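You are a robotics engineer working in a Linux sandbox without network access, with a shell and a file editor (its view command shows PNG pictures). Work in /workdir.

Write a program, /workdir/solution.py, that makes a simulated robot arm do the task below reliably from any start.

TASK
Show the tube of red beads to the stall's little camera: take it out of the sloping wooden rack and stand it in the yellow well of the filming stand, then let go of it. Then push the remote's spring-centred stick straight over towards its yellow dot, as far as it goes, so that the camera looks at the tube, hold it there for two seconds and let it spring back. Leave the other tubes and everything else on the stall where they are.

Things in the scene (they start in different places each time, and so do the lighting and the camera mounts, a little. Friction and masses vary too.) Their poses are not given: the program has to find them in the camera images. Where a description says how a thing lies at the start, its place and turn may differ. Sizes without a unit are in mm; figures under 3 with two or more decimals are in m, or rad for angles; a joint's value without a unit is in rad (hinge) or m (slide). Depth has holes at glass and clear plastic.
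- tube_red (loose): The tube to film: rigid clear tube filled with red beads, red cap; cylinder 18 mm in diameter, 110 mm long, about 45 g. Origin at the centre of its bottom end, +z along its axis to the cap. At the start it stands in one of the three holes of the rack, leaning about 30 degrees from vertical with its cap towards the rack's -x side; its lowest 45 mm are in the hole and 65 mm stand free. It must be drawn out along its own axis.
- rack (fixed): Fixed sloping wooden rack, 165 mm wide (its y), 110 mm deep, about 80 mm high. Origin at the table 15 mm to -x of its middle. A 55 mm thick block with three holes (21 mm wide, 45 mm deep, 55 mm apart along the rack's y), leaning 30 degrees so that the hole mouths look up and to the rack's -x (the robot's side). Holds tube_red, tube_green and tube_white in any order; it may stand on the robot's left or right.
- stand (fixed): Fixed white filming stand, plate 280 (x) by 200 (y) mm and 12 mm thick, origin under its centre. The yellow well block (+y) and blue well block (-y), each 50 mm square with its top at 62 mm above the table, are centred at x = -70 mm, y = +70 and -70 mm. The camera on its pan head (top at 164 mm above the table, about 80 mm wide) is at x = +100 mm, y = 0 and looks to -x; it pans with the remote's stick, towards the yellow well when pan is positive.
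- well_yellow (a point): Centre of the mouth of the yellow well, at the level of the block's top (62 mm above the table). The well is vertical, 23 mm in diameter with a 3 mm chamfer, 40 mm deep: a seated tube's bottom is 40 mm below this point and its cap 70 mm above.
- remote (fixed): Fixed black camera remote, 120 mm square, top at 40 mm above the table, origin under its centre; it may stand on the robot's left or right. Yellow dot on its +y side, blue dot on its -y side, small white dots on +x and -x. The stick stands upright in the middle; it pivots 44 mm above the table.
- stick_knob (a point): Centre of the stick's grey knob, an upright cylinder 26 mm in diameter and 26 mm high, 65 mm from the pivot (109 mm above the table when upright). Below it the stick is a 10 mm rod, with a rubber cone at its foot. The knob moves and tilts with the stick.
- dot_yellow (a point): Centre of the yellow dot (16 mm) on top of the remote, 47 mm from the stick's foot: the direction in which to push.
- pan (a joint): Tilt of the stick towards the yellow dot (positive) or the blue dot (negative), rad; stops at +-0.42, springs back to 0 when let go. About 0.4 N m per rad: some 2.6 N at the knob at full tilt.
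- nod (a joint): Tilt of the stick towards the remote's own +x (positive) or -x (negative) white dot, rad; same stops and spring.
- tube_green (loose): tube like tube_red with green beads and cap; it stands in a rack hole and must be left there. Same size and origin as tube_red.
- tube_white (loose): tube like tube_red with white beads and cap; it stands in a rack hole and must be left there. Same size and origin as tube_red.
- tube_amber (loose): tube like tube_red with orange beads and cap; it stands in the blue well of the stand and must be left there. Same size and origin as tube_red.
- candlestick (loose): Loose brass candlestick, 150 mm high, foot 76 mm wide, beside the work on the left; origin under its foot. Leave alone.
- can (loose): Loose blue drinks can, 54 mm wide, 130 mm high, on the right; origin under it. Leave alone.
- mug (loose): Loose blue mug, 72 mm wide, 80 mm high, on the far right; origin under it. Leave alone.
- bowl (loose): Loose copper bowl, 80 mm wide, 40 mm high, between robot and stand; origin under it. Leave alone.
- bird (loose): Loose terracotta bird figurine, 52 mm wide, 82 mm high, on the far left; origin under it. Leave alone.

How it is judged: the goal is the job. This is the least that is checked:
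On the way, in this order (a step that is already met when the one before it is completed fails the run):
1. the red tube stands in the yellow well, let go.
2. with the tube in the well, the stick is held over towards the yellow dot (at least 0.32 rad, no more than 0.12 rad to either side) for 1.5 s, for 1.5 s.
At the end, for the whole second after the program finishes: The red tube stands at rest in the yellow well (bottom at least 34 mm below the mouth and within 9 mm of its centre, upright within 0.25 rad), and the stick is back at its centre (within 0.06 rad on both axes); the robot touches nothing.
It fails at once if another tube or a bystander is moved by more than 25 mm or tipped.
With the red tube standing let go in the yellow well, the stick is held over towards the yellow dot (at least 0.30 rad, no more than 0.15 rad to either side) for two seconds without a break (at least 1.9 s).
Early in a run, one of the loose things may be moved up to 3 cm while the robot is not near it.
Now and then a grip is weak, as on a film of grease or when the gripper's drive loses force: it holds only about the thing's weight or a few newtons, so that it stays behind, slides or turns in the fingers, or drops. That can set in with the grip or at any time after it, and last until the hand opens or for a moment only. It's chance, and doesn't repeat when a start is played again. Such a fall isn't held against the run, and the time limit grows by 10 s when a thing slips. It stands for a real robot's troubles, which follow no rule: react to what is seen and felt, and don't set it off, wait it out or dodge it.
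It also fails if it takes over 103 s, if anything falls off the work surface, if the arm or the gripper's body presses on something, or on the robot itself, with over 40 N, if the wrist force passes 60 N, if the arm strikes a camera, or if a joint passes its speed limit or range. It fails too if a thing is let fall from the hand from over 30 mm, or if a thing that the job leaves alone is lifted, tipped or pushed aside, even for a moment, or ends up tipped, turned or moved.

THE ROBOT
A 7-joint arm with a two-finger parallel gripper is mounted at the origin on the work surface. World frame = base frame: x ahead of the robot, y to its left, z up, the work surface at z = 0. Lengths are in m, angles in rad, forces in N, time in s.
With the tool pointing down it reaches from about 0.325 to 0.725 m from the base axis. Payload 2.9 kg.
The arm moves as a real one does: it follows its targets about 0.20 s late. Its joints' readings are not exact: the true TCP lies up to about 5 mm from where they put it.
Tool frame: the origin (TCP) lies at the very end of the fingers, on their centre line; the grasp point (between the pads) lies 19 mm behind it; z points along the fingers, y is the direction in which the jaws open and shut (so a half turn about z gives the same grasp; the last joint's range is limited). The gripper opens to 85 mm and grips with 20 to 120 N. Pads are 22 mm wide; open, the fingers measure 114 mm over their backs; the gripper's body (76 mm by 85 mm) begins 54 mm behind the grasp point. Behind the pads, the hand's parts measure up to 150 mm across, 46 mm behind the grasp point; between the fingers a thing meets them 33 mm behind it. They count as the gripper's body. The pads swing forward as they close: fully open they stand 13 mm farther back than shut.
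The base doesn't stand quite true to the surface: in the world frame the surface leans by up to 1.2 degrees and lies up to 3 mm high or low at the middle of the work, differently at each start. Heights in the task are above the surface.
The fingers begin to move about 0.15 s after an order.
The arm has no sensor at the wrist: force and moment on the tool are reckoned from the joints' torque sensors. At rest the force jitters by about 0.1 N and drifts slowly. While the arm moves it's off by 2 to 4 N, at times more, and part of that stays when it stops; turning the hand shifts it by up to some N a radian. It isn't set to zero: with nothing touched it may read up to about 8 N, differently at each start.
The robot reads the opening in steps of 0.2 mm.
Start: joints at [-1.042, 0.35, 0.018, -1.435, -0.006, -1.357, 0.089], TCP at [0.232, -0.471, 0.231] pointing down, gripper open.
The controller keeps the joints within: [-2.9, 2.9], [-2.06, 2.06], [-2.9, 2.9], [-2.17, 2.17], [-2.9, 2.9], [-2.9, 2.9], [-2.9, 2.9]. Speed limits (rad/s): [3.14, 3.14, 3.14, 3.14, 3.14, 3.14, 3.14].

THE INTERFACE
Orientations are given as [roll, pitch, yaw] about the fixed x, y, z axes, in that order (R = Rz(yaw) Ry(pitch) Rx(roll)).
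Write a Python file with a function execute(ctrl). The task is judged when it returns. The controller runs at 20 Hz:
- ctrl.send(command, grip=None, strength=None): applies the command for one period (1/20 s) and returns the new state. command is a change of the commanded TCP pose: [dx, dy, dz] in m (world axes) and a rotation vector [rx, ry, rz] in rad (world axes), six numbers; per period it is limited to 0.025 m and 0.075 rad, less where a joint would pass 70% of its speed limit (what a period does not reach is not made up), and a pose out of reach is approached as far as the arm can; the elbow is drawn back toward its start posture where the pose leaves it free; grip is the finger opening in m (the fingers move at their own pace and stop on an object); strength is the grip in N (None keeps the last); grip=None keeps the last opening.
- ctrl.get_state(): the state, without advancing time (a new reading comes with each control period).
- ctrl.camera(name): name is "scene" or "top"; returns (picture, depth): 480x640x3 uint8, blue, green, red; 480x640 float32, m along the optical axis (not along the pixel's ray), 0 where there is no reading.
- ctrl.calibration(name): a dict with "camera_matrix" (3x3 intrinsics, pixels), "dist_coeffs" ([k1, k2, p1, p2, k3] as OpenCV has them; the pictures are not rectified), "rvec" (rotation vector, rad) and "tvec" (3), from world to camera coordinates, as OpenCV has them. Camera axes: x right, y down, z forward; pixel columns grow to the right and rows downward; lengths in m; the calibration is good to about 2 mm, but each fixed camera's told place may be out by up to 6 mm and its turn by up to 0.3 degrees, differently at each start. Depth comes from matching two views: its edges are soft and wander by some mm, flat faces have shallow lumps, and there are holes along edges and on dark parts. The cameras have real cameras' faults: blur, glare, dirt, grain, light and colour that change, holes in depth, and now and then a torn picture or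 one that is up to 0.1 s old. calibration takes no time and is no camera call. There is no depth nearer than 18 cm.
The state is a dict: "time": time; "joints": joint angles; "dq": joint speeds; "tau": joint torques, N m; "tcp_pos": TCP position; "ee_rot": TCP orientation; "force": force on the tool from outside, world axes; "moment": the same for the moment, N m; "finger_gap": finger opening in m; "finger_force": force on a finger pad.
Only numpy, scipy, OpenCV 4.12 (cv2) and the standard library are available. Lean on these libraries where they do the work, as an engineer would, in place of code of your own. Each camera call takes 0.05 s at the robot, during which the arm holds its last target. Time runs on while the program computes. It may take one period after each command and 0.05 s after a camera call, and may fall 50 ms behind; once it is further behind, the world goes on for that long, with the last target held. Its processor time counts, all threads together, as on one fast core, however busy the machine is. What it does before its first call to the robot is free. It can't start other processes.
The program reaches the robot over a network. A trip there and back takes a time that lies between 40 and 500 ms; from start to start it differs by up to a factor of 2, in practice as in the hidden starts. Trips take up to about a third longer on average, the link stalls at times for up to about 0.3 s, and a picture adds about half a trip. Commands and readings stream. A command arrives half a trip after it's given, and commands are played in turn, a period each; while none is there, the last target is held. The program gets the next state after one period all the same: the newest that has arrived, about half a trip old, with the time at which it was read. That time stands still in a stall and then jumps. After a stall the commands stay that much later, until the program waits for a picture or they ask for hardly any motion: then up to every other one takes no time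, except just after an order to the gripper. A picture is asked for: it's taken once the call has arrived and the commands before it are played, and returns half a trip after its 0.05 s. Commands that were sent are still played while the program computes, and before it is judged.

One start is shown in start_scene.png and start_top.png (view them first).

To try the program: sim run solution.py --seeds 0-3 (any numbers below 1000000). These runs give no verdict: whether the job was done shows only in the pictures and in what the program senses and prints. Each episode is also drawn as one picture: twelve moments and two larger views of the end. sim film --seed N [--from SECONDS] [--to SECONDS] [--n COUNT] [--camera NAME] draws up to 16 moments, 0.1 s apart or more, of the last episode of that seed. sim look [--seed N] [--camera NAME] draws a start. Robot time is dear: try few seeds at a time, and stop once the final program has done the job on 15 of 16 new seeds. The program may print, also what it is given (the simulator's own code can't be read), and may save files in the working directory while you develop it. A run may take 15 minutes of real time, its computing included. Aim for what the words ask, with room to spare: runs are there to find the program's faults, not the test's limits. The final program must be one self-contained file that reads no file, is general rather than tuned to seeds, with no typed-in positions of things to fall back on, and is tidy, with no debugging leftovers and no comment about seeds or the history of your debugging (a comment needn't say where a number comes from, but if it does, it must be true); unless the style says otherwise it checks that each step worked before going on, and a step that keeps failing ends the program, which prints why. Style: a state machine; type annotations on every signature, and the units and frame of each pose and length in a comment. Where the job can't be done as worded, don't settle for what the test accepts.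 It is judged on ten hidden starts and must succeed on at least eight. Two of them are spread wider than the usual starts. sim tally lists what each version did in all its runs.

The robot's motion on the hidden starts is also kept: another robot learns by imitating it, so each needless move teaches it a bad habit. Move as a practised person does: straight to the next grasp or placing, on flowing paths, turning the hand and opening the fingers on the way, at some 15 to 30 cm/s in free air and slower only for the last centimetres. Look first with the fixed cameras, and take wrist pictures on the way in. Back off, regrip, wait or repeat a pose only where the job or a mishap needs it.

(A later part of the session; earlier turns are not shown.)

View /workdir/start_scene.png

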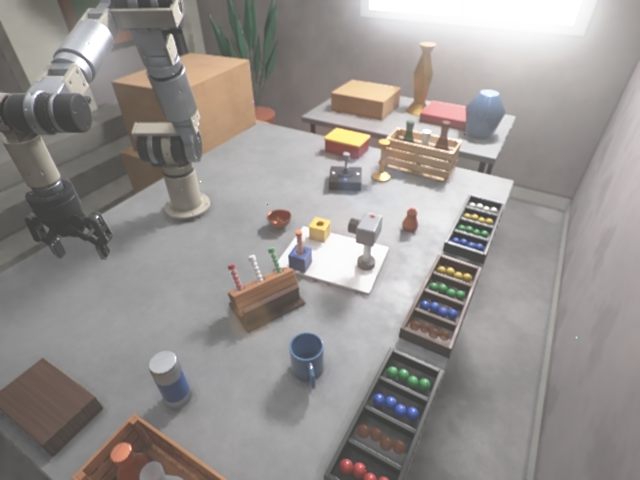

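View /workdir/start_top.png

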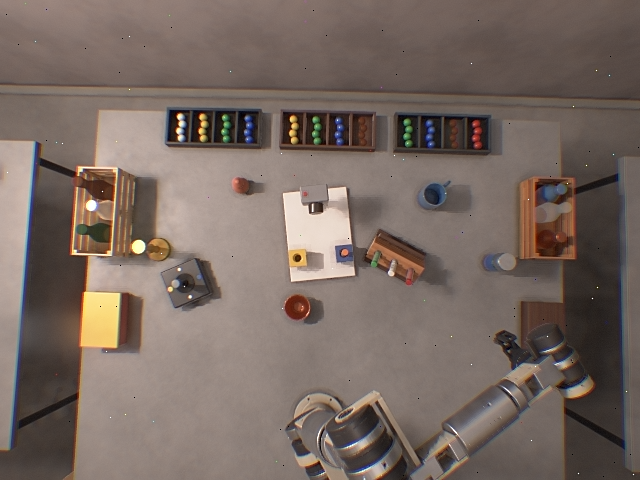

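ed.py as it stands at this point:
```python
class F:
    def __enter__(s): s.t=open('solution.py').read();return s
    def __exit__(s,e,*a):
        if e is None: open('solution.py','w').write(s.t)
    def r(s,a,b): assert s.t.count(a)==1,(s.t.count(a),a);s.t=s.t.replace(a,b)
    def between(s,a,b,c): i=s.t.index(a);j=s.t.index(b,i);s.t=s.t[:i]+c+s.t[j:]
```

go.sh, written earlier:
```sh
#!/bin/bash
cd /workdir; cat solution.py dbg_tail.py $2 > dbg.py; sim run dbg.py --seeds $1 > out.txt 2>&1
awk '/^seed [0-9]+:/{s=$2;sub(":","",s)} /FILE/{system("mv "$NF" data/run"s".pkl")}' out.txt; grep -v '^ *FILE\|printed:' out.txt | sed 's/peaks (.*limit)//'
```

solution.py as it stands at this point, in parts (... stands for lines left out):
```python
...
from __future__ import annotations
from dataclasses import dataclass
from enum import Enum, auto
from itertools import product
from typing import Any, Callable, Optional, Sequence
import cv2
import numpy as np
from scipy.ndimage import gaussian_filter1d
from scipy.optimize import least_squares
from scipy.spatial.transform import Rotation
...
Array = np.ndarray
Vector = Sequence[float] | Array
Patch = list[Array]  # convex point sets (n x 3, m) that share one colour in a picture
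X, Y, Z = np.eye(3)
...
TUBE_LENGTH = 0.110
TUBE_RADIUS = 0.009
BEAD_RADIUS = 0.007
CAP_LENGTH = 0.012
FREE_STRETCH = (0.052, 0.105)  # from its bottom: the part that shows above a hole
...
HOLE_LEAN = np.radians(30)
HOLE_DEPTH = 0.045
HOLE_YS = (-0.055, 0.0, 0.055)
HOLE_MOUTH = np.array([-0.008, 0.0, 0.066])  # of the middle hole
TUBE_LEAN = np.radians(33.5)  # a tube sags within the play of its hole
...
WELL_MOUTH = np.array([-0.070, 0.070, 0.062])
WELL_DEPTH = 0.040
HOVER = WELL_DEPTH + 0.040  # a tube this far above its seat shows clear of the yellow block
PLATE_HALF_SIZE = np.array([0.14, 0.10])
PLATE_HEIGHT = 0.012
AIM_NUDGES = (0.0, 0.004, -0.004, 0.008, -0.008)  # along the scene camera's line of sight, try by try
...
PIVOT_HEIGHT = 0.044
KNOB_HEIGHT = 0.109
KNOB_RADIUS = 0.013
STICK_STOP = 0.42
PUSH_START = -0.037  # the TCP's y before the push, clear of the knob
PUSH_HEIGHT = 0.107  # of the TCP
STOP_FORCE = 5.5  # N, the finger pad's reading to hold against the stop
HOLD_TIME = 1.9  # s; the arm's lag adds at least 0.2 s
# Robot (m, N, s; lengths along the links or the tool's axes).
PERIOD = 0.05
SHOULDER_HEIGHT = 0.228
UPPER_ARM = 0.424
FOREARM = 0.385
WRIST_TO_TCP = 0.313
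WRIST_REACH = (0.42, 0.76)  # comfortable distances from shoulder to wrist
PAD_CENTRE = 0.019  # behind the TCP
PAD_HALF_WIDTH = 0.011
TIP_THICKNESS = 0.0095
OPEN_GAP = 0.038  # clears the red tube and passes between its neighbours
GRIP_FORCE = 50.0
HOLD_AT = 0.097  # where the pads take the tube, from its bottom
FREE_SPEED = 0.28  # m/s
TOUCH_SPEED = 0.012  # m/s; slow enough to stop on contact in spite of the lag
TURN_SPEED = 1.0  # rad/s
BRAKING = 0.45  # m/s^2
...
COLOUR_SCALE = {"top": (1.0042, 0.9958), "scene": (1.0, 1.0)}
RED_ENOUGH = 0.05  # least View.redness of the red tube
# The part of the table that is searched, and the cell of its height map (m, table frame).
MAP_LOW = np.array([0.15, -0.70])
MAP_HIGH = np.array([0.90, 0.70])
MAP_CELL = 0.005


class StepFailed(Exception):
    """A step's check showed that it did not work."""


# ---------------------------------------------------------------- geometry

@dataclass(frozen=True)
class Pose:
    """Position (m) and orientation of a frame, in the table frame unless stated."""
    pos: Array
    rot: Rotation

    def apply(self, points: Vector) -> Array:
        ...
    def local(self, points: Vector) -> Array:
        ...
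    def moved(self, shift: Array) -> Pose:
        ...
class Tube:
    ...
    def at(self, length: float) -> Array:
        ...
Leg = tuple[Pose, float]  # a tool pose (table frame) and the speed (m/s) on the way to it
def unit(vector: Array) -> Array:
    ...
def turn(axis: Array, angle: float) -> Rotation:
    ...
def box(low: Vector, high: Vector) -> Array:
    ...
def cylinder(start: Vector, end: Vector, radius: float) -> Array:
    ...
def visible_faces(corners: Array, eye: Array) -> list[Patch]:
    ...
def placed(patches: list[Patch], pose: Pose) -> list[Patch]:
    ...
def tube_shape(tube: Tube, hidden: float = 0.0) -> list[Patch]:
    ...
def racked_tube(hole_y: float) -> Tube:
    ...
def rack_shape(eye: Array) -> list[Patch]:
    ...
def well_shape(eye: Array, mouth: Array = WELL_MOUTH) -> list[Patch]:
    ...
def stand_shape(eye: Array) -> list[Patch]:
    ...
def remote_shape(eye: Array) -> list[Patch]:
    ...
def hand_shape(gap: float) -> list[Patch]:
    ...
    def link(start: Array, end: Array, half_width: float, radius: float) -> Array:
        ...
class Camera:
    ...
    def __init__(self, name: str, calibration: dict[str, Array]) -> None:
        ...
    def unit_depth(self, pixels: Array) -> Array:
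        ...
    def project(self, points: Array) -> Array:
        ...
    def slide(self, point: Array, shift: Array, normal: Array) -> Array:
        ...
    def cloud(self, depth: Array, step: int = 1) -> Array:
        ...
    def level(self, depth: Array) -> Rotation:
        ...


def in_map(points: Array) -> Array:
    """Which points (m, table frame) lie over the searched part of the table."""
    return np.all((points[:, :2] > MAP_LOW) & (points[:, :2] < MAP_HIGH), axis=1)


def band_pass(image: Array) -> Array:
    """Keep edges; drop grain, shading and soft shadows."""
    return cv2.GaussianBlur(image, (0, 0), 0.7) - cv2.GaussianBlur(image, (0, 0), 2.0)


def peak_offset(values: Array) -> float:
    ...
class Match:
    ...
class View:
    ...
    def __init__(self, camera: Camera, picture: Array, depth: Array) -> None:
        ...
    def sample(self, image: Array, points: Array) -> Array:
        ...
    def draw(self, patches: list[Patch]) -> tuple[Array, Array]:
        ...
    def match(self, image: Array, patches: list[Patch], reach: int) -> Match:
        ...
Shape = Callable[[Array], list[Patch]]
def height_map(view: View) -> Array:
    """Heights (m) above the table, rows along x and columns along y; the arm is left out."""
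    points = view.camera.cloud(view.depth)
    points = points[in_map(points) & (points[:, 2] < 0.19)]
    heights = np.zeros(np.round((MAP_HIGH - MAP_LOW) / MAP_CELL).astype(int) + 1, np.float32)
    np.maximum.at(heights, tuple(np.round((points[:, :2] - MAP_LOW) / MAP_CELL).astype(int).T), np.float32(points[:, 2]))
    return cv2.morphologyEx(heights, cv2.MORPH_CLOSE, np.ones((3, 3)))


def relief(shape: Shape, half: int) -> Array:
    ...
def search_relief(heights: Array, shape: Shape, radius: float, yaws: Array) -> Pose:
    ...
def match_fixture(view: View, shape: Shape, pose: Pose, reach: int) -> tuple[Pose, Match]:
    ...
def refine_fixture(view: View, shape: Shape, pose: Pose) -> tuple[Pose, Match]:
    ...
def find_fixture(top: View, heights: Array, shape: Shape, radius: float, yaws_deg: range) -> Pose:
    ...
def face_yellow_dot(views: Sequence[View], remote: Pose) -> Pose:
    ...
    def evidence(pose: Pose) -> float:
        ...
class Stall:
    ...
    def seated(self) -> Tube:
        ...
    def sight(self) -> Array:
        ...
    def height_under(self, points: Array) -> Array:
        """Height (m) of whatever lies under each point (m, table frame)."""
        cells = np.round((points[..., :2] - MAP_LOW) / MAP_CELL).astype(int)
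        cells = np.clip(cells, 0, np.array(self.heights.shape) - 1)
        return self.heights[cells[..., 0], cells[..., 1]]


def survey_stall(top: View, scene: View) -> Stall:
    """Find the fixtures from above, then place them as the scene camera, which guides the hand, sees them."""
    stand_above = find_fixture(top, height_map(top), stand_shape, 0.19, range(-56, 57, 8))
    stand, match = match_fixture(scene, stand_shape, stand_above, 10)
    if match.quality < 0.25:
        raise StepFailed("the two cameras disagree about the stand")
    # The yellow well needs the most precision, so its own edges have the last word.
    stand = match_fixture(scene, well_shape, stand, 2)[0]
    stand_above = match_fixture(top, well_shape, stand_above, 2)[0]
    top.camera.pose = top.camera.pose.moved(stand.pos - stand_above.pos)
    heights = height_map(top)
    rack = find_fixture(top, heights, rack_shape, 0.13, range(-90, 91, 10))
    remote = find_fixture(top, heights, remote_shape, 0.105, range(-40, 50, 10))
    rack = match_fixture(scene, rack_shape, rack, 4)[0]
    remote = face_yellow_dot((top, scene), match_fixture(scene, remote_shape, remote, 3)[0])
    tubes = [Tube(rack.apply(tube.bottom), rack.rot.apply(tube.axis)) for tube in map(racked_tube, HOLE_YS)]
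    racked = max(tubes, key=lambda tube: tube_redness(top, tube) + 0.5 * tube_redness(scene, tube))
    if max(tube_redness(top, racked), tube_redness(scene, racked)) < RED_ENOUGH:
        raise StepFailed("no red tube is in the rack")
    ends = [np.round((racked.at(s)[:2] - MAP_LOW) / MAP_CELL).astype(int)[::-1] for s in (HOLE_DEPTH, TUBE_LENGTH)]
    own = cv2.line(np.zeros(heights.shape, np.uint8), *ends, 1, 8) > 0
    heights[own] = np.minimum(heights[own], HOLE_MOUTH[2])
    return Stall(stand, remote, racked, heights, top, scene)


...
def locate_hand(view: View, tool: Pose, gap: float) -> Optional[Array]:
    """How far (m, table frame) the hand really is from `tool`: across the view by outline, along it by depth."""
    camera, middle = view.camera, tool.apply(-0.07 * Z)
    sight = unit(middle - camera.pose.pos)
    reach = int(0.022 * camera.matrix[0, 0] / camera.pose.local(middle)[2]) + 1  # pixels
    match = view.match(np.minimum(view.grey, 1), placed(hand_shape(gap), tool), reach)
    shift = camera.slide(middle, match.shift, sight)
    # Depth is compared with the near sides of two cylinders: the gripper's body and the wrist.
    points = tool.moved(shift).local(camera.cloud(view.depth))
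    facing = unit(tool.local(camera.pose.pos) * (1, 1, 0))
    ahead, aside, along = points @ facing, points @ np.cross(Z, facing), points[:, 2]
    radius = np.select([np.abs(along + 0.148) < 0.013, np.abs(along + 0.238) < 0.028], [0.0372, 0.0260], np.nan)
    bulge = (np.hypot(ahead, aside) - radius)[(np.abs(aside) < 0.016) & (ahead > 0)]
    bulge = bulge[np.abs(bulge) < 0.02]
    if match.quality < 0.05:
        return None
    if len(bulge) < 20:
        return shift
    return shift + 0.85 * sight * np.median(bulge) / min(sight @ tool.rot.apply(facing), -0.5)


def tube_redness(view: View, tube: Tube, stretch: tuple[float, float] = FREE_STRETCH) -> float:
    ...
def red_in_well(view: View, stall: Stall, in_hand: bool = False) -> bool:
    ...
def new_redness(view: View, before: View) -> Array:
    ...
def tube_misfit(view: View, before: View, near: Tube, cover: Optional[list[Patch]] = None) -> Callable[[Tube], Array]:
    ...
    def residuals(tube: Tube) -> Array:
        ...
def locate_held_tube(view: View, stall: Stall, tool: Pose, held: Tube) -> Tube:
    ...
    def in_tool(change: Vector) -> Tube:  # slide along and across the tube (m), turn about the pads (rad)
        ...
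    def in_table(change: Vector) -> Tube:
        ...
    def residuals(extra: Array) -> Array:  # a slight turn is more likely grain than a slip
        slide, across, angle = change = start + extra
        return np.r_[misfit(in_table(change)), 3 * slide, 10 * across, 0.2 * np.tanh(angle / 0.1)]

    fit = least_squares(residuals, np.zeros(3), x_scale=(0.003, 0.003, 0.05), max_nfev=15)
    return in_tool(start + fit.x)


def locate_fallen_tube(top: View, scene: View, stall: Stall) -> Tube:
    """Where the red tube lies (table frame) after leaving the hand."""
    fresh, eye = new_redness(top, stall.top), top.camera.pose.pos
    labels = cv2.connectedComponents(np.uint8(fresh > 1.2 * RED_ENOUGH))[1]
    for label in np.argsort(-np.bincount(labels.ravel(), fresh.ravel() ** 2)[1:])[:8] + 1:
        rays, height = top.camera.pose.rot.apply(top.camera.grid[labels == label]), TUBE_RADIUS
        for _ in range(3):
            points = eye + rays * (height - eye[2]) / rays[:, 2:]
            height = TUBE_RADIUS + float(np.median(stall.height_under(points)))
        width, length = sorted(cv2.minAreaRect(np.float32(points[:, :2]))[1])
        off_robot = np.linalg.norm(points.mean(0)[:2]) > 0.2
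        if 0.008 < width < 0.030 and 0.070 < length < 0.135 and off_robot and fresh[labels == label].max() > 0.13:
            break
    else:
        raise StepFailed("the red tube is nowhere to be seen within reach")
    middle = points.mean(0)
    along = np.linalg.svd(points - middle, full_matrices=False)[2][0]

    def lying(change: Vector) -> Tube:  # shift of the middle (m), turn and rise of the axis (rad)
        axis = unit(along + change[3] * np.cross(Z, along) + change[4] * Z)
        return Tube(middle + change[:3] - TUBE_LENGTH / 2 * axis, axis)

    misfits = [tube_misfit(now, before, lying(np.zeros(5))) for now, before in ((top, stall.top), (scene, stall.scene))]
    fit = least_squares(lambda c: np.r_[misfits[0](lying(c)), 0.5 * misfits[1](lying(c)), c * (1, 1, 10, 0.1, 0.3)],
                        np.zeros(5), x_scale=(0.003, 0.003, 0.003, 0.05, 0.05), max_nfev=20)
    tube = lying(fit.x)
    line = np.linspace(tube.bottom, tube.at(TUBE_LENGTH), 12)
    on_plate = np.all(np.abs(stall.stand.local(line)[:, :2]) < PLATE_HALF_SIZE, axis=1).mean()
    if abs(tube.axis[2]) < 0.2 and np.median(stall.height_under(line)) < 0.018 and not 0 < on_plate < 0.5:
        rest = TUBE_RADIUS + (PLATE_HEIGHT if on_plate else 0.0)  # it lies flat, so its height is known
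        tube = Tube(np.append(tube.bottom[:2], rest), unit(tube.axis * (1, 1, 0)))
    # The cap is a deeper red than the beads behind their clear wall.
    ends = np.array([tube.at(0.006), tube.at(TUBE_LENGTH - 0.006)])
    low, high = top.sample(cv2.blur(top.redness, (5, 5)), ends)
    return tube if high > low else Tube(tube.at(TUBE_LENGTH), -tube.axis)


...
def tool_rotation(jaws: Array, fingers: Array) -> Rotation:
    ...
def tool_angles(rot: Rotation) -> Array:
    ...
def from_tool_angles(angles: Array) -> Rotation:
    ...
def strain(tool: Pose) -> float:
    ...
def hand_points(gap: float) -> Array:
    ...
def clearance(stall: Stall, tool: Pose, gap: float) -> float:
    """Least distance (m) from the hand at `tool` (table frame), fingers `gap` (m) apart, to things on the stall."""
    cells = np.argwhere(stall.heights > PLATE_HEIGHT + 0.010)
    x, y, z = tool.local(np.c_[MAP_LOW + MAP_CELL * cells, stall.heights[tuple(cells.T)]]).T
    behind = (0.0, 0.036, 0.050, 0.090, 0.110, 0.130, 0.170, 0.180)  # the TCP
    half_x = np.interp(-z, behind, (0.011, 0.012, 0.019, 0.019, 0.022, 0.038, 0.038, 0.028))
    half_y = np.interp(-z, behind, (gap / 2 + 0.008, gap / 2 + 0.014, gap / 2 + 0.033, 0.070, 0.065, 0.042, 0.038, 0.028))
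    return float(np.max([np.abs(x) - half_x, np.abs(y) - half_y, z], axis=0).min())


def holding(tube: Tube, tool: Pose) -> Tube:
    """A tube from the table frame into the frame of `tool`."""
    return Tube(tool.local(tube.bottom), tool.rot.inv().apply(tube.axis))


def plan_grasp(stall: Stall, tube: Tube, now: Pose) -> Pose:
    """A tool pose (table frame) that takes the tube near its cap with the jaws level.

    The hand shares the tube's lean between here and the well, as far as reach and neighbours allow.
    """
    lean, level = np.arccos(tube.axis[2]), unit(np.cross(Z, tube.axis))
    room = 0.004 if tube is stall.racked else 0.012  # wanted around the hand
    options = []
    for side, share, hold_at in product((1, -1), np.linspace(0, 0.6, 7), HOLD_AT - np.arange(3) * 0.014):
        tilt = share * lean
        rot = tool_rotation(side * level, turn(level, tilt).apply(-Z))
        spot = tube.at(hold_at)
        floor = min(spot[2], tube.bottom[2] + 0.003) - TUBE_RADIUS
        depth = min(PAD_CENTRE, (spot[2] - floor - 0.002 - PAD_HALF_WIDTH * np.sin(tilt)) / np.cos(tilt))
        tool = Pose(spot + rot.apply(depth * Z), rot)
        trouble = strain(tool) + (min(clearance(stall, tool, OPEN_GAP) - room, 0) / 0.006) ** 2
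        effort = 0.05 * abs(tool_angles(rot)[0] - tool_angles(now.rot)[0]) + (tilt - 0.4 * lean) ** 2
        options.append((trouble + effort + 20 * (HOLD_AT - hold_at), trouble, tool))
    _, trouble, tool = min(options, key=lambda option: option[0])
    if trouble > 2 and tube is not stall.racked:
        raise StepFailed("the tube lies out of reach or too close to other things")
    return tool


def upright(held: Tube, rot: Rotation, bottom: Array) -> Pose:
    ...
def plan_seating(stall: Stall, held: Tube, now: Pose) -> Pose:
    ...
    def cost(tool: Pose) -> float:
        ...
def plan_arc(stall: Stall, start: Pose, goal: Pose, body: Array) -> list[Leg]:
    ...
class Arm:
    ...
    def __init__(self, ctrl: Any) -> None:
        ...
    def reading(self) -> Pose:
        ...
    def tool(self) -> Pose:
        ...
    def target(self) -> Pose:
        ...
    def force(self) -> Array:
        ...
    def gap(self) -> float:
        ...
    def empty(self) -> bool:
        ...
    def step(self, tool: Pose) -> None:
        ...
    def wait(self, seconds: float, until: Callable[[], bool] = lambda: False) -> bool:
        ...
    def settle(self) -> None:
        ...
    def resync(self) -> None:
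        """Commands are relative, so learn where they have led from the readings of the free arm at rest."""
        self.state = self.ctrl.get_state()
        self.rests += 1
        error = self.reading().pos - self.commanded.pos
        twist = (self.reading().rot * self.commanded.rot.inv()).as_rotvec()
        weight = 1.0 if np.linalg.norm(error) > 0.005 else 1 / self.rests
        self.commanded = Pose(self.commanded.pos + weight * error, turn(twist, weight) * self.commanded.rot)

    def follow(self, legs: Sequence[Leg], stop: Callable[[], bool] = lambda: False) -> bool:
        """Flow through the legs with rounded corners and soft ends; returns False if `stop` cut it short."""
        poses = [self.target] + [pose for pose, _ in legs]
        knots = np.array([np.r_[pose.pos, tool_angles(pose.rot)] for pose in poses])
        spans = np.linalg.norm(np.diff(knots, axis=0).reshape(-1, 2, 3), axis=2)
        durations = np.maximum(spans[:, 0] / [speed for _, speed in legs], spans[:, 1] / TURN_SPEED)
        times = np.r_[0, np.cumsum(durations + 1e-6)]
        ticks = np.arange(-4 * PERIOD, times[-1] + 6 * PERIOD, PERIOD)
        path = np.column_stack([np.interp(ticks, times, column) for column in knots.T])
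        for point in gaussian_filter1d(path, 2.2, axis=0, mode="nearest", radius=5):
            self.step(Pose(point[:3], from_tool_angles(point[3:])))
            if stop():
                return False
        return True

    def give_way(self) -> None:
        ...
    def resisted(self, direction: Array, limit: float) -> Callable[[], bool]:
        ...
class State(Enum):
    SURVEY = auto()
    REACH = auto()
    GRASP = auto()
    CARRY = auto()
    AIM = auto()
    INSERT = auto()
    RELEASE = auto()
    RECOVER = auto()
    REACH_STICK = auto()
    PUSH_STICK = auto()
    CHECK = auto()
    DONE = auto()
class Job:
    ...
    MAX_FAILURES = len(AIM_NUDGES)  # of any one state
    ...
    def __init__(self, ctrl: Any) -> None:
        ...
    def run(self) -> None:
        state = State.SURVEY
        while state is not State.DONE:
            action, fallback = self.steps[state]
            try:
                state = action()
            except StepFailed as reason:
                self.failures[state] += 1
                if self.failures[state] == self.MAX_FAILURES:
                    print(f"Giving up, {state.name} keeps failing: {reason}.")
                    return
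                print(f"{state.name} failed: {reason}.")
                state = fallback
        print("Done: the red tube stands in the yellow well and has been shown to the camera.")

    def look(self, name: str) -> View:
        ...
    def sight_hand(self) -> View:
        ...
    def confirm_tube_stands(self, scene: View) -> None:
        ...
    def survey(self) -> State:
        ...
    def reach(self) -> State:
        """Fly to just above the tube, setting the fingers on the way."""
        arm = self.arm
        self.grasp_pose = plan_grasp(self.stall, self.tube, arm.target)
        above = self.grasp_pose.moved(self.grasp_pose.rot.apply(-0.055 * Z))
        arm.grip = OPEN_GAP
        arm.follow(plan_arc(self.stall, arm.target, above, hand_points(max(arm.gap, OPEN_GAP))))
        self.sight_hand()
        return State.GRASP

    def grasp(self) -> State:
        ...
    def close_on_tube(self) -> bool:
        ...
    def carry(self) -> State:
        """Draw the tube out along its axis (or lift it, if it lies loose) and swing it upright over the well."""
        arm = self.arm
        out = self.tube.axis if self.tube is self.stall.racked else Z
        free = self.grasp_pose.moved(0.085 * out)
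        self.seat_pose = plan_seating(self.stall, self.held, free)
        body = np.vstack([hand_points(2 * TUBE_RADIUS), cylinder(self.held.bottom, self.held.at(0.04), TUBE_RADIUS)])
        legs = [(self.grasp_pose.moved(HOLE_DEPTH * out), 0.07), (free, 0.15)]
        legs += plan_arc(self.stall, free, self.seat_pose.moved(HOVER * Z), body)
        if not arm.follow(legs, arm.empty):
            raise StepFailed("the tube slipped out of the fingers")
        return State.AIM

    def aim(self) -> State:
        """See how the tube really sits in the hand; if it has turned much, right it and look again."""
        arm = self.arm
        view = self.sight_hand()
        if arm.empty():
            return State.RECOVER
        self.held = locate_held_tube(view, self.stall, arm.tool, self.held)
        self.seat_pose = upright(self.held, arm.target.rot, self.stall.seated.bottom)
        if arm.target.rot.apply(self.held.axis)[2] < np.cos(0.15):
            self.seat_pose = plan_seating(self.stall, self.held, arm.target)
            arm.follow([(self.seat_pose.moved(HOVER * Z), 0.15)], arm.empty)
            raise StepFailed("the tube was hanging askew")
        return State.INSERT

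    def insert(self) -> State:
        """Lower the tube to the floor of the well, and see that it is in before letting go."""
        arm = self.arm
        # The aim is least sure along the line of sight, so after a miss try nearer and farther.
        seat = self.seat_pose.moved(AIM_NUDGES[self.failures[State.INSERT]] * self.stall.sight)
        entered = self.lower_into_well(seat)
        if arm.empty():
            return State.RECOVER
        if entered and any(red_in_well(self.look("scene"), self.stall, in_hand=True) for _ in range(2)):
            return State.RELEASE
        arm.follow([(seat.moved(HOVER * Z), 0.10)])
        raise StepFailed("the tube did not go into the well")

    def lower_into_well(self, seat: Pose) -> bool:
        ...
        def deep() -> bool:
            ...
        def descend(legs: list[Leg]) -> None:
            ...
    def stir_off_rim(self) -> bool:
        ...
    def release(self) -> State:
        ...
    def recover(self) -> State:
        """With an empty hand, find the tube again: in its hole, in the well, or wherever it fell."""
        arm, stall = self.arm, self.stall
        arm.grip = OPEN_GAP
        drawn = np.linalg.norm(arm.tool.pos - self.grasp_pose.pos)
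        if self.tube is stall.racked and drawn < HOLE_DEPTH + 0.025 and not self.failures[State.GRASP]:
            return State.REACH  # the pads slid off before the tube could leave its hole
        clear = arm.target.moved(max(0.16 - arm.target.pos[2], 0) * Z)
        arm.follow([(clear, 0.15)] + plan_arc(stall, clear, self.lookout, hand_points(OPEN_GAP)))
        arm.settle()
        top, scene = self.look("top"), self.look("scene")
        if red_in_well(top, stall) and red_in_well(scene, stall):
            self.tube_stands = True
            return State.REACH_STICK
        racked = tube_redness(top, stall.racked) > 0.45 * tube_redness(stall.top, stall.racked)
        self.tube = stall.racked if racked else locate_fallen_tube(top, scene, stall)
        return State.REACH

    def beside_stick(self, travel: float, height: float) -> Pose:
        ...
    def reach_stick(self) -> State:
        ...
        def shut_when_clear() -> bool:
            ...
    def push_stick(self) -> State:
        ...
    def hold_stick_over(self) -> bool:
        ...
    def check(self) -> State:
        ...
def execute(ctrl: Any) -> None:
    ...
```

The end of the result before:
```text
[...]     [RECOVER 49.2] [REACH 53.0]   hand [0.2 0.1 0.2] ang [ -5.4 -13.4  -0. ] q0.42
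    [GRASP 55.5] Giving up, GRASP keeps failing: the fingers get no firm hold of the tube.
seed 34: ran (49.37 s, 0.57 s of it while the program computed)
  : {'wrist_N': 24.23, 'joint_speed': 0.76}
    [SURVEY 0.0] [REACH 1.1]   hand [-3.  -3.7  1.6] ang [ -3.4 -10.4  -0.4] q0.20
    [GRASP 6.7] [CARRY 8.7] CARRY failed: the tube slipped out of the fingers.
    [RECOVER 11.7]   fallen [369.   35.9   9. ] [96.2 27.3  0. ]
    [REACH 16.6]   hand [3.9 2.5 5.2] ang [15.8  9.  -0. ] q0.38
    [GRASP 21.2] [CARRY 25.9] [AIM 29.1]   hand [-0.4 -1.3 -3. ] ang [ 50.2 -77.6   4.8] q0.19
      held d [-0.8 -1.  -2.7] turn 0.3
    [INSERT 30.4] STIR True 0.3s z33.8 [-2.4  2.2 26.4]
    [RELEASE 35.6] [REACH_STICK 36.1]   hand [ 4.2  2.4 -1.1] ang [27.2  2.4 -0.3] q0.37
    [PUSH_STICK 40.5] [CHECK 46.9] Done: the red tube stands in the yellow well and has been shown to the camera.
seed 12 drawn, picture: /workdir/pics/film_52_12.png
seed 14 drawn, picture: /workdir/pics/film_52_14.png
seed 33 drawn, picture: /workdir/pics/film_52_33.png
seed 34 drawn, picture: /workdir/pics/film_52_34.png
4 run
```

```bash
cd /workdir; python3 - <<'E'
from ed import F
with F() as f:
    f.r("        tilt = share * lean\n","        tilt = max(share * lean, lean - MAX_HAND_LEAN)\n")
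    f.r("PAD_CENTRE = 0.019","MAX_HAND_LEAN = 1.35  # rad from pointing down\nPAD_CENTRE = 0.019")
    f.r("0.05 * abs(tool_angles(rot)[0] - tool_angles(now.rot)[0]) + (tilt","0.05 * abs(tool_angles(rot)[0]) + (tilt")
    f.r("def plan_grasp(stall: Stall, tube: Tube, now: Pose)","def plan_grasp(stall: Stall, tube: Tube)");f.r("plan_grasp(self.stall, self.tube, arm.target)","plan_grasp(self.stall, self.tube)")
    f.r("        durations = np.maximum(spans[:, 0] / [speed for _, speed in legs], spans[:, 1] / TURN_SPEED)","        turn_speeds = TURN_SPEED * np.maximum(np.cos(knots[1:, 4]) ** 2, 0.35)  # a leaning hand works the wrist harder\n        durations = np.maximum(spans[:, 0] / [speed for _, speed in legs], spans[:, 1] / turn_speeds)")
    f.r("np.linalg.norm(error) > 0.005 else","np.linalg.norm(error) > 0.005 or np.linalg.norm(twist) > 0.02 else")
    f.r("match.quality < 0.05:","match.quality < 0.03:")
    f.r("        racked = tube_redness(top, stall.racked) > 0.45 * tube_redness(stall.top, stall.racked)\n","        cap = (TUBE_LENGTH - 0.004, TUBE_LENGTH)  # hangs clear of the reddish wood\n        racked = tube_redness(top, stall.racked, cap) > 0.55 * tube_redness(stall.top, stall.racked, cap)\n")
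    f.r("        self.tube = stall.racked if racked else locate_fallen_tube(top, scene, stall)\n","        fallen = locate_fallen_tube(top, scene, stall)\n        if fallen is None and not racked:\n            raise StepFailed(\"the red tube is nowhere to be seen within reach\")\n        self.tube = fallen or stall.racked\n")
    f.r('    else:\n        raise StepFailed("the red tube is nowhere to be seen within reach")\n','    else:\n        return None\n')
    f.r('stall: Stall) -> Tube:\n    """Where the red tube lies (table frame) after leaving the hand."""','stall: Stall) -> Optional[Tube]:\n    """Where the red tube lies (table frame) after leaving the hand, if it can be seen anywhere new."""')
    f.r('did not work."""\n','did not work."""\n\n\nclass TubeLost(StepFailed):\n    """The tube is no longer between the fingers."""\n')
    f.r('raise StepFailed("the tube slipped out','raise TubeLost("the tube slipped out')
    f.t=f.t.replace("        if arm.empty():\n            return State.RECOVER",'        if arm.empty():\n            raise TubeLost("the tube slipped out of the fingers")')
    f.r("                state = fallback\n","                state = State.RECOVER if isinstance(reason, TubeLost) else fallback\n")
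E
./go.sh 14,33,35 f_drop.py; awk 'length>120{print FILENAME": "FNR}' solution.py; sed -n '1,95p;/^# -* planning/,$p' solution.py > rest.txt; wc rest.txt solution.py
```

```bash
cd /workdir; sed -n '1,90p;/^# -* the job/,$p' solution.py
```

```text
seed 14: ran (47.76 s, 1.01 s of it while the program computed)
  : {'wrist_N': 16.79, 'joint_speed': 0.76}
    [SURVEY 0.0] [REACH 1.1]   hand [0.7 4.7 1.3] ang [ 33.3 -13.3  -0.1] q0.30
    [GRASP 4.8] [CARRY 6.7] CARRY failed: the tube slipped out of the fingers.
    [RECOVER 10.2]   fallen [471.8 137.1   9. ] [48.2 87.6  0. ]
    [REACH 15.0]   hand [-4.2  0.3  2.3] ang [61.2 12.6  0. ] q0.09
    [GRASP 20.1] [CARRY 24.9] [AIM 29.2]   hand [ 1.8 -3.1 -3.7] ang [ 61.3 -77.4  -0.1] q0.40
      held d [-0.2 -0.3  5.9] turn 1.1
    [INSERT 30.3] [RELEASE 33.7] [REACH_STICK 34.1]   hand [-3.8  0.8  2.8] ang [15.5 -1.5  1. ] q0.28
    [PUSH_STICK 38.9] [CHECK 45.6] Done: the red tube stands in the yellow well and has been shown to the camera.
seed 33: ran (44.77 s, 0.98 s of it while the program computed)
  : {'wrist_N': 17.73, 'joint_speed': 0.68}
    [SURVEY 0.0] [REACH 1.2]   hand [1.  3.2 2.7] ang [ -5.3 -13.8  -0.1] q0.43
    [GRASP 4.5] [CARRY 6.4] CARRY failed: the tube slipped out of the fingers.
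    [RECOVER 9.5]   fallen [ 301.7 -286.9    9. ] [85.9 51.1 -0. ]
    [REACH 14.2]   hand [0.5 1.7 0.2] ang [30.8 36.1  0.1] q0.57
    [GRASP 18.4] [CARRY 22.9] [AIM 26.8]   hand [-3.1 -4.2  1.6] ang [ 60.8 -54.   -0. ] q0.30
      held d [0.  0.1 4.2] turn -1.3
    [INSERT 27.5] [RELEASE 31.1] [REACH_STICK 31.5]   hand [2.6 2.1 1.8] ang [ 3.9 -0.4  0.3] q0.28
    [PUSH_STICK 36.0] [CHECK 42.6] Done: the red tube stands in the yellow well and has been shown to the camera.
seed 35: ran (22.99 s, 1.04 s of it while the program computed)
  : {'wrist_N': 8.25, 'joint_speed': 0.27}
    [SURVEY 0.0] [REACH 1.1]   hand [ 0.9 -2.3 -2.1] ang [ 1.8 -7.1 -0.1] q0.39
    [GRASP 4.5] [CARRY 6.4] CARRY failed: the tube slipped out of the fingers.
    [RECOVER 9.2]   fallen [ 163.  -204.6    9. ] [-54.5  83.8   0. ]
    [REACH 14.3] REACH failed: the tube lies out of reach or too close to other things.
    [RECOVER 14.3]   fallen [ 163.1 -204.6    9. ] [-54.6  83.8   0. ]
    [REACH 16.8] REACH failed: the tube lies out of reach or too close to other things.
    [RECOVER 16.8]   fallen [ 163.  -204.7    9. ] [-54.6  83.8   0. ]
    [REACH 18.4] REACH failed: the tube lies out of reach or too close to other things.
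    [RECOVER 18.4]   fallen [ 163.2 -204.5    9. ] [-54.8  83.6   0. ]
    [REACH 20.0] REACH failed: the tube lies out of reach or too close to other things.
    [RECOVER 20.0]   fallen [ 163.2 -204.6    9. ] [-54.8  83.7   0. ]
    [REACH 21.5] Giving up, REACH keeps failing: the tube lies out of reach or too close to other things.
seed 14 drawn, picture: /workdir/pics/film_55_14.png
seed 33 drawn, picture: /workdir/pics/film_55_33.png
seed 35 drawn, picture: /workdir/pics/film_55_35.png
3 run
solution.py: 374
solution.py: 674
  633  3793 30644 rest.txt
 1171  7304 59621 solution.py
 1804 11097 90265 total
```

```text
"""Stand the red tube in the yellow well, then hold the remote's stick over to its yellow dot.

Units are m, rad, N and s unless a comment says otherwise. Frames:
  world    the robot's base frame, as the controller reports it
  table    z = 0 on the work surface, z up; x and y are the world's as the scene camera sees them
  tool     origin at the TCP, z along the fingers, y along the jaws' travel
  fixture  the rack's, stand's or remote's own frame, origin on the work surface
"""
from __future__ import annotations

from dataclasses import dataclass
from enum import Enum, auto
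from itertools import product
from typing import Any, Callable, Optional, Sequence

import cv2
import numpy as np
from scipy.ndimage import gaussian_filter1d
from scipy.optimize import least_squares
from scipy.spatial.transform import Rotation

cv2.setNumThreads(1)

Array = np.ndarray
Vector = Sequence[float] | Array
Patch = list[Array]  # convex point sets (n x 3, m) that share one colour in a picture
X, Y, Z = np.eye(3)

# Tube (m).
TUBE_LENGTH = 0.110
TUBE_RADIUS = 0.009
BEAD_RADIUS = 0.007
CAP_LENGTH = 0.012
FREE_STRETCH = (0.052, 0.105)  # from its bottom: the part that shows above a hole

# Rack (m and rad, rack frame).
HOLE_LEAN = np.radians(30)
HOLE_DEPTH = 0.045
HOLE_YS = (-0.055, 0.0, 0.055)
HOLE_MOUTH = np.array([-0.008, 0.0, 0.066])  # of the middle hole
TUBE_LEAN = np.radians(33.5)  # a tube sags within the play of its hole

# Stand (m, stand frame).
WELL_MOUTH = np.array([-0.070, 0.070, 0.062])
WELL_DEPTH = 0.040
HOVER = WELL_DEPTH + 0.040  # a tube this far above its seat shows clear of the yellow block
PLATE_HALF_SIZE = np.array([0.14, 0.10])
PLATE_HEIGHT = 0.012
AIM_NUDGES = (0.0, 0.004, -0.004, 0.008, -0.008)  # along the scene camera's line of sight, try by try

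# Remote (m and rad, remote frame).
PIVOT_HEIGHT = 0.044
KNOB_HEIGHT = 0.109
KNOB_RADIUS = 0.013
STICK_STOP = 0.42
PUSH_START = -0.037  # the TCP's y before the push, clear of the knob
PUSH_HEIGHT = 0.107  # of the TCP
STOP_FORCE = 5.5  # N, the finger pad's reading to hold against the stop
HOLD_TIME = 1.9  # s; the arm's lag adds at least 0.2 s

# Robot (m, N, s; lengths along the links or the tool's axes).
PERIOD = 0.05
SHOULDER_HEIGHT = 0.228
UPPER_ARM = 0.424
FOREARM = 0.385
WRIST_TO_TCP = 0.313
WRIST_REACH = (0.42, 0.76)  # comfortable distances from shoulder to wrist
MAX_HAND_LEAN = 1.35  # rad from pointing down
PAD_CENTRE = 0.019  # behind the TCP
PAD_HALF_WIDTH = 0.011
TIP_THICKNESS = 0.0095
OPEN_GAP = 0.038  # clears the red tube and passes between its neighbours
GRIP_FORCE = 50.0
HOLD_AT = 0.097  # where the pads take the tube, from its bottom
FREE_SPEED = 0.28  # m/s
TOUCH_SPEED = 0.012  # m/s; slow enough to stop on contact in spite of the lag
TURN_SPEED = 1.0  # rad/s
BRAKING = 0.45  # m/s^2

# Scale of the blue and the red picture against the green one, per camera.
COLOUR_SCALE = {"top": (1.0042, 0.9958), "scene": (1.0, 1.0)}
RED_ENOUGH = 0.05  # least View.redness of the red tube
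# The part of the table that is searched, and the cell of its height map (m, table frame).
MAP_LOW = np.array([0.15, -0.70])
MAP_HIGH = np.array([0.90, 0.70])
MAP_CELL = 0.005


class StepFailed(Exception):
    """A step's check showed that it did not work."""
# ---------------------------------------------------------------- the job

class State(Enum):
    SURVEY = auto()
    REACH = auto()
    GRASP = auto()
    CARRY = auto()
    AIM = auto()
    INSERT = auto()
    RELEASE = auto()
    RECOVER = auto()
    REACH_STICK = auto()
    PUSH_STICK = auto()
    CHECK = auto()
    DONE = auto()


class Job:
    """The state machine. Each state's method returns the next state or raises StepFailed."""

    MAX_FAILURES = len(AIM_NUDGES)  # of any one state

    stall: Stall
    tube: Tube  # the red tube where it is to be picked up (table frame)
    held: Tube  # the red tube in the hand (tool frame)
    grasp_pose: Pose  # of the tool (table frame)
    seat_pose: Pose  # of the tool with the tube seated (table frame)
    lookout: Pose  # a tool pose that leaves both cameras a clear view (table frame)

    def __init__(self, ctrl: Any) -> None:
        self.ctrl = ctrl
        self.cameras = {name: Camera(name, ctrl.calibration(name)) for name in ("top", "scene")}
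        self.arm = Arm(ctrl)
        self.failures = dict.fromkeys(State, 0)
        self.tube_stands = False  # seen in the well after being let go
        # For each state: its method, and the state to go to if it fails.
        self.steps: dict[State, tuple[Callable[[], State], State]] = {
            State.SURVEY: (self.survey, State.SURVEY),
            State.REACH: (self.reach, State.RECOVER),
            State.GRASP: (self.grasp, State.RECOVER),
            State.CARRY: (self.carry, State.RECOVER),
            State.AIM: (self.aim, State.AIM),
            State.INSERT: (self.insert, State.AIM),
            State.RELEASE: (self.release, State.RELEASE),
            State.RECOVER: (self.recover, State.RECOVER),
            State.REACH_STICK: (self.reach_stick, State.RECOVER),
            State.PUSH_STICK: (self.push_stick, State.REACH_STICK),
            State.CHECK: (self.check, State.CHECK),
        }

    def run(self) -> None:
        state = State.SURVEY
        while state is not State.DONE:
            action, fallback = self.steps[state]
            try:
                state = action()
            except StepFailed as reason:
                self.failures[state] += 1
                if self.failures[state] == self.MAX_FAILURES:
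                    print(f"Giving up, {state.name} keeps failing: {reason}.")
                    return
                print(f"{state.name} failed: {reason}.")
                state = State.RECOVER if isinstance(reason, TubeLost) else fallback
        print("Done: the red tube stands in the yellow well and has been shown to the camera.")

    def look(self, name: str) -> View:
        return View(self.cameras[name], *self.ctrl.camera(name))

    def sight_hand(self) -> View:
        """With the hand free and still, make the arm's idea of where it is agree with the scene camera."""
        arm = self.arm
        arm.settle()
        usual = 0.008 if arm.rests else 0.014  # m; a larger shift must show in two pictures
        previous = np.zeros(3)
        for _ in range(4):
            view = self.look("scene")
            arm.resync()
            shift = locate_hand(view, arm.tool, arm.gap)
            if shift is None:
                continue
            if np.linalg.norm(shift) < usual or np.linalg.norm(shift - previous) < 0.004:
                arm.world = arm.world.moved(shift)
                return view
            previous = shift
        raise StepFailed("the hand cannot be made out in the picture")

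    def confirm_tube_stands(self, scene: View) -> None:
        """Check the well in the scene picture, or from above if it is hidden there or has something red behind it."""
        seen = red_in_well(scene, self.stall) and not red_in_well(self.stall.scene, self.stall)
        if not seen and not red_in_well(self.look("top"), self.stall):
            raise StepFailed("the red tube is not seen standing in the well")

    def survey(self) -> State:
        """Find everything with the two fixed cameras."""
        top, scene = self.look("top"), self.look("scene")
        tilts = [view.camera.level(view.depth) for view in (top, scene)]
        self.stall = survey_stall(top, scene)
        tilt, middle = Rotation.concatenate(tilts).mean(), self.stall.stand.pos
        self.arm.world = Pose(middle - tilt.apply(middle), tilt)
        self.tube, self.lookout = self.stall.racked, self.arm.target
        return State.REACH

    def reach(self) -> State:
        """Fly to just above the tube, setting the fingers on the way."""
        arm = self.arm
        self.grasp_pose = plan_grasp(self.stall, self.tube)
        above = self.grasp_pose.moved(self.grasp_pose.rot.apply(-0.055 * Z))
        arm.grip = OPEN_GAP
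        arm.follow(plan_arc(self.stall, arm.target, above, hand_points(max(arm.gap, OPEN_GAP))))
        self.sight_hand()
        return State.GRASP

    def grasp(self) -> State:
        """Slide the fingers down beside the tube and close them."""
        arm, above = self.arm, self.arm.target
        forward = self.grasp_pose.rot.apply(Z)
        legs = [(self.grasp_pose.moved(-0.04 * forward), 0.08),
                (self.grasp_pose, 0.07 if self.tube is self.stall.racked else TOUCH_SPEED)]
        if not arm.follow(legs, arm.resisted(forward, 9.0)):
            arm.give_way()
            if (self.grasp_pose.pos - arm.tool.pos) @ forward > 0.006:
                arm.follow([(above, 0.10)])
                raise StepFailed("the fingers met something on the way to the tube")
        if not self.close_on_tube():
            arm.follow([(above, 0.10)])
            raise StepFailed("the fingers get no firm hold of the tube")
        self.held = holding(self.tube, self.grasp_pose)
        return State.CARRY

    def close_on_tube(self) -> bool:
        """Close until the pads feel a firm hold, taking a fresh grip if it feels weak; else leave the hand open."""
        arm = self.arm
        for _ in range(3):
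            arm.grip = 0.0
            arm.wait(2.0, lambda: arm.gap < 2 * TUBE_RADIUS + 0.004)
            firm = arm.wait(0.6, lambda: arm.empty() or arm.state["finger_force"] > GRIP_FORCE / 4)
            missed = arm.empty()
            if firm and not missed:
                return True
            arm.grip = OPEN_GAP
            arm.wait(1.5, lambda: arm.gap > OPEN_GAP - 0.010)
            if missed:
                break
        return False

    def carry(self) -> State:
        """Draw the tube out along its axis (or lift it, if it lies loose) and swing it upright over the well."""
        arm = self.arm
        out = self.tube.axis if self.tube is self.stall.racked else Z
        free = self.grasp_pose.moved(0.085 * out)
        self.seat_pose = plan_seating(self.stall, self.held, free)
        body = np.vstack([hand_points(2 * TUBE_RADIUS), cylinder(self.held.bottom, self.held.at(0.04), TUBE_RADIUS)])
        legs = [(self.grasp_pose.moved(HOLE_DEPTH * out), 0.07), (free, 0.15)]
        legs += plan_arc(self.stall, free, self.seat_pose.moved(HOVER * Z), body)
        if not arm.follow(legs, arm.empty):
            raise TubeLost("the tube slipped out of the fingers")
        return State.AIM

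    def aim(self) -> State:
        """See how the tube really sits in the hand; if it has turned much, right it and look again."""
        arm = self.arm
        view = self.sight_hand()
        if arm.empty():
            raise TubeLost("the tube slipped out of the fingers")
        self.held = locate_held_tube(view, self.stall, arm.tool, self.held)
        self.seat_pose = upright(self.held, arm.target.rot, self.stall.seated.bottom)
        if arm.target.rot.apply(self.held.axis)[2] < np.cos(0.15):
            self.seat_pose = plan_seating(self.stall, self.held, arm.target)
            arm.follow([(self.seat_pose.moved(HOVER * Z), 0.15)], arm.empty)
            raise StepFailed("the tube was hanging askew")
        return State.INSERT

    def insert(self) -> State:
        """Lower the tube to the floor of the well, and see that it is in before letting go."""
        arm = self.arm
        # The aim is least sure along the line of sight, so after a miss try nearer and farther.
        seat = self.seat_pose.moved(AIM_NUDGES[self.failures[State.INSERT]] * self.stall.sight)
        entered = self.lower_into_well(seat)
        if arm.empty():
            raise TubeLost("the tube slipped out of the fingers")
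        if entered and any(red_in_well(self.look("scene"), self.stall, in_hand=True) for _ in range(2)):
            return State.RELEASE
        arm.follow([(seat.moved(HOVER * Z), 0.10)])
        raise StepFailed("the tube did not go into the well")

    def lower_into_well(self, seat: Pose) -> bool:
        """Go down to the tool pose `seat` (table frame), slowly past the rim; returns whether the tube went in."""
        arm = self.arm
        blocked = arm.resisted(-Z, 6.0)

        def deep() -> bool:
            return arm.tool.pos[2] - seat.pos[2] < 0.015

        def descend(legs: list[Leg]) -> None:
            if arm.follow(legs, lambda: blocked() or arm.empty()):
                arm.wait(1.0, lambda: blocked() or deep())
            if blocked():
                arm.give_way()

        descend([(seat.moved((WELL_DEPTH + 0.017) * Z), 0.08), (seat.moved((WELL_DEPTH + 0.005) * Z), 0.05),
                 (seat.moved((WELL_DEPTH - 0.011) * Z), TOUCH_SPEED), (seat, 0.05)])
        if not deep() and not arm.empty() and self.stir_off_rim():
            descend([(Pose(np.append(arm.tool.pos[:2], seat.pos[2]), seat.rot), 1.5 * TOUCH_SPEED)])
        return deep()

    def stir_off_rim(self) -> bool:
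        """Friction holds the tube on the chamfer: circle under a light load; returns whether it sank in."""
        arm, centre, rim = self.arm, self.arm.target, self.arm.tool.pos[2]
        for time in np.arange(0, 2.8, PERIOD):
            sunk = rim - arm.tool.pos[2]
            if sunk > 0.0045:
                return True
            radius, angle = min(0.012 * time, 0.006), 2 * np.pi * time / 1.2
            arm.step(centre.moved(np.array([radius * np.cos(angle), radius * np.sin(angle), -sunk - 0.002])))
        return False

    def release(self) -> State:
        """Let go of the tube."""
        arm = self.arm
        arm.grip = OPEN_GAP + 0.006
        if not arm.wait(1.5, lambda: arm.gap > 2 * TUBE_RADIUS + 0.006):
            raise StepFailed("the fingers do not open")
        return State.REACH_STICK

    def recover(self) -> State:
        """With an empty hand, find the tube again: in its hole, in the well, or wherever it fell."""
        arm, stall = self.arm, self.stall
        arm.grip = OPEN_GAP
        drawn = np.linalg.norm(arm.tool.pos - self.grasp_pose.pos)
        if self.tube is stall.racked and drawn < HOLE_DEPTH + 0.025 and not self.failures[State.GRASP]:
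            return State.REACH  # the pads slid off before the tube could leave its hole
        clear = arm.target.moved(max(0.16 - arm.target.pos[2], 0) * Z)
        arm.follow([(clear, 0.15)] + plan_arc(stall, clear, self.lookout, hand_points(OPEN_GAP)))
        arm.settle()
        top, scene = self.look("top"), self.look("scene")
        if red_in_well(top, stall) and red_in_well(scene, stall):
            self.tube_stands = True
            return State.REACH_STICK
        cap = (TUBE_LENGTH - 0.004, TUBE_LENGTH)  # hangs clear of the reddish wood
        racked = tube_redness(top, stall.racked, cap) > 0.55 * tube_redness(stall.top, stall.racked, cap)
        fallen = locate_fallen_tube(top, scene, stall)
        if fallen is None and not racked:
            raise StepFailed("the red tube is nowhere to be seen within reach")
        self.tube = fallen or stall.racked
        return State.REACH

    def beside_stick(self, travel: float, height: float) -> Pose:
        """The tool pointing down at y = `travel`, z = `height` (m, remote frame), a finger's back to the dot."""
        remote, yaw = self.stall.remote, tool_angles(self.arm.target.rot)[0]
        poses = [Pose(remote.apply((0, travel, height)), remote.rot * tool_rotation(side * Y, -Z)) for side in (1, -1)]
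        return min(poses, key=lambda pose: strain(pose) + 0.1 * abs(tool_angles(pose.rot)[0] - yaw))

    def reach_stick(self) -> State:
        """Lift off the tube and fly to the stick's blue side, shutting the fingers on the way."""
        arm, cap = self.arm, self.stall.seated.at(TUBE_LENGTH)
        clear = arm.target.moved(max(cap[2] + 0.025 - arm.target.pos[2], 0) * Z)
        above = self.beside_stick(PUSH_START, KNOB_HEIGHT + 0.04)

        def shut_when_clear() -> bool:
            if np.linalg.norm(arm.tool.pos - cap) > 0.06:
                arm.grip = 0.0
            return False

        arm.follow([(clear, 0.15)] + plan_arc(self.stall, clear, above, hand_points(OPEN_GAP)), shut_when_clear)
        arm.grip = 0.0
        arm.wait(1.5, lambda: arm.gap < 0.002)
        view = self.sight_hand()
        if not self.tube_stands:
            self.confirm_tube_stands(view)
            self.tube_stands = True
        return State.PUSH_STICK

    def push_stick(self) -> State:
        """Come down behind the knob, hold the stick over, and ease off."""
        arm = self.arm
        legs = [(self.beside_stick(PUSH_START, PUSH_HEIGHT + 0.025), 0.10),
                (self.beside_stick(PUSH_START, PUSH_HEIGHT), 0.08)]
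        held = arm.follow(legs, arm.resisted(-Z, 10.0)) and self.hold_stick_over()
        arm.follow([(self.beside_stick(PUSH_START + 0.004, PUSH_HEIGHT + 0.002), 0.08),
                    (self.beside_stick(PUSH_START, KNOB_HEIGHT + 0.07), 0.18)])
        if not held:
            raise StepFailed("the stick was not felt straight against its stop for long enough")
        return State.CHECK

    def hold_stick_over(self) -> bool:
        """Push until the stop is felt and stay there; the arm is soft, so steer against its sideways yield."""
        arm, remote = self.arm, self.stall.remote
        # The TCP's y (m, remote frame) at which the fingertip has the stick on its stop.
        full = (PUSH_HEIGHT - PIVOT_HEIGHT) * np.tan(STICK_STOP) - KNOB_RADIUS / np.cos(STICK_STOP) - TIP_THICKNESS
        jammed = arm.resisted(remote.rot.apply(Y), 28.0)
        goal, rot = remote.local(arm.target.pos), arm.target.rot  # m, remote frame
        soft = remote.rot.inv().apply(unit(np.cross(Z, remote.pos)))  # the arm yields most around its base
        speed, at_stop, since = 0.0, False, arm.state["time"]  # speed in m/s
        for _ in range(round(10.0 / PERIOD)):
            aside, travel, height = remote.local(arm.tool.pos)
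            pressure = arm.state["finger_force"]
            if jammed() or travel > full + 0.015:
                return False
            if not at_stop or abs(aside) > 0.005:
                since = arm.state["time"]
            at_stop = travel > full - 0.003 and pressure > (0.7 if at_stop else 0.8) * STOP_FORCE
            if at_stop and arm.state["time"] - since >= HOLD_TIME:
                return True
            wanted = STOP_FORCE if travel > full - 0.002 else 1.5 * STOP_FORCE
            creep = np.clip(0.003 * (wanted - pressure), -0.001, 0.007)
            speed += 0.4 * ((0.04 if goal[1] < full + 0.002 and not at_stop else creep) - speed)
            steer = 0.3 * soft[0] * soft[1] * speed - 0.9 * aside
            goal += PERIOD * np.array([steer, speed, 0.5 * np.clip(PUSH_HEIGHT - height, -0.002, 0.002)])
            arm.step(Pose(remote.apply(goal), rot))
        return False

    def check(self) -> State:
        """See that the stick has sprung back and the tube still stands in the well."""
        self.arm.settle()
        view = self.look("scene")
        points = self.stall.remote.local(view.camera.cloud(view.depth)) - KNOB_HEIGHT * Z
        knob = points[np.all(np.abs(points) < (0.03, 0.045, 0.018), axis=1)]
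        if len(knob) == 0 or abs(np.median(knob[:, 1]) + 0.005) > 0.015:
            raise StepFailed("the stick is not seen back at its centre")
        self.confirm_tube_stands(view)
        return State.DONE


def execute(ctrl: Any) -> None:
    Job(ctrl).run()
```

```bash
cd /workdir; python3 - <<'E'
from ed import F
with F() as f:
    f.r("HOLD_TIME = 1.9  # s; the arm's lag adds at least 0.2 s","HOLD_TIME = 2.0  # s")
    f.r("apply(Y), 28.0)","apply(Y), 35.0)")
    f.r("            at_stop = travel > full - 0.003 and pressure > (0.7 if at_stop else 0.8) * STOP_FORCE\n","            wanted = STOP_FORCE * np.interp(full - travel, (0.001, 0.005), (1.0, 1.4))  # an early stop must be firmer\n            at_stop = travel > full - 0.008 and pressure > (0.7 if at_stop else 0.8) * wanted\n")
    f.r("            wanted = STOP_FORCE if travel > full - 0.002 else 1.5 * STOP_FORCE\n","")
    f.r("    np.maximum.at(heights, tuple(np.round((points[:, :2] - MAP_LOW) / MAP_CELL).astype(int).T), np.float32(points[:, 2]))","    np.maximum.at(heights, tuple(map_cells(points).T), np.float32(points[:, 2]))")
    f.r("def band_pass(",'def map_cells(points: Array) -> Array:\n    """Row and column in the height map of points (m, table frame)."""\n    return np.round((points[..., :2] - MAP_LOW) / MAP_CELL).astype(int)\n\n\ndef band_pass(')
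    f.r("        cells = np.round((points[..., :2] - MAP_LOW) / MAP_CELL).astype(int)\n        cells = np.clip(cells,","        cells = np.clip(map_cells(points),")
    f.r("np.round((racked.at(s)[:2] - MAP_LOW) / MAP_CELL).astype(int)[::-1]","map_cells(racked.at(s))[::-1]")
    f.r("(gap / 2 + 0.008, gap / 2 + 0.014, gap / 2 + 0.033, 0.070,","(*np.add(gap / 2, (0.008, 0.014, 0.033)), 0.070,")
    f.r("0.180)  # the TCP","0.180)  # m behind the TCP, tool frame")
    f.r("MAX_FAILURES = len(AIM_NUDGES)  # of any one state","MAX_FAILURES = len(AIM_NUDGES)  # of any one state, before the program ends")
E
awk 'length>120{print FILENAME": "FNR}' solution.py; python3 - <<'E'
import ast,re
s=open('/workdir/solution.py').read();t=ast.parse(s)
for n in ast.walk(t):
    if isinstance(n,ast.FunctionDef):
        if n.returns is None or any(a.annotation is None and a.arg!='self' for a in n.args.args):print('untyped',n.name)
        if len(re.findall(r'\b'+n.name+r'\b',s))<2:print('unused',n.name)
print([c for c in re.findall(r'^([A-Z_]+) =',s,re.M) if s.count(c)<2],re.findall('seed|debug',s))
E
sim run solution.py --seeds 1000-1007 | sed 's/peaks (.*limit)//' | grep -v printed:
```

```text
unused execute
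[] []
seed 1000: ran (26.17 s, 0.49 s of it while the program computed)
  : {'wrist_N': 18.76, 'joint_speed': 0.26}
    Done: the red tube stands in the yellow well and has been shown to the camera.
seed 1001: ran (28.59 s, 0.6 s of it while the program computed)
  : {'wrist_N': 18.82, 'joint_speed': 0.32}
    Done: the red tube stands in the yellow well and has been shown to the camera.
seed 1002: ran (43.7 s, 0.82 s of it while the program computed)
  : {'wrist_N': 26.5, 'joint_speed': 0.4}
    INSERT failed: the tube did not go into the well.
    INSERT failed: the tube did not go into the well.
    INSERT failed: the tube did not go into the well.
    INSERT failed: the tube did not go into the well.
    Giving up, INSERT keeps failing: the tube did not go into the well.
seed 1003: ran (30.56 s, 0.82 s of it while the program computed)
  : {'wrist_N': 18.4, 'joint_speed': 0.36}
    Done: the red tube stands in the yellow well and has been shown to the camera.
seed 1004: ran (32.32 s, 0.48 s of it while the program computed)
  : {'wrist_N': 18.72, 'joint_speed': 0.26}
    Done: the red tube stands in the yellow well and has been shown to the camera.
seed 1005: ran (39.93 s, 0.44 s of it while the program computed)
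  : {'wrist_N': 20.23, 'joint_speed': 0.42}
    INSERT failed: the tube did not go into the well.
    Done: the red tube stands in the yellow well and has been shown to the camera.
seed 1006: ran (26.95 s, 0.46 s of it while the program computed)
  : {'wrist_N': 12.71, 'joint_speed': 0.21}
    Done: the red tube stands in the yellow well and has been shown to the camera.
seed 1007: ran (25.23 s, 0.41 s of it while the program computed)
  : {'wrist_N': 19.22, 'joint_speed': 0.35}
    Done: the red tube stands in the yellow well and has been shown to the camera.
seed 1000 drawn, picture: /workdir/pics/film_63_1000.png
seed 1001 drawn, picture: /workdir/pics/film_63_1001.png
seed 1002 drawn, picture: /workdir/pics/film_63_1002.png
seed 1003 drawn, picture: /workdir/pics/film_63_1003.png
seed 1004 drawn, picture: /workdir/pics/film_63_1004.png
seed 1005 drawn, picture: /workdir/pics/film_63_1005.png
seed 1006 drawn, picture: /workdir/pics/film_63_1006.png
seed 1007 drawn, picture: /workdir/pics/film_63_1007.png
8 run
```

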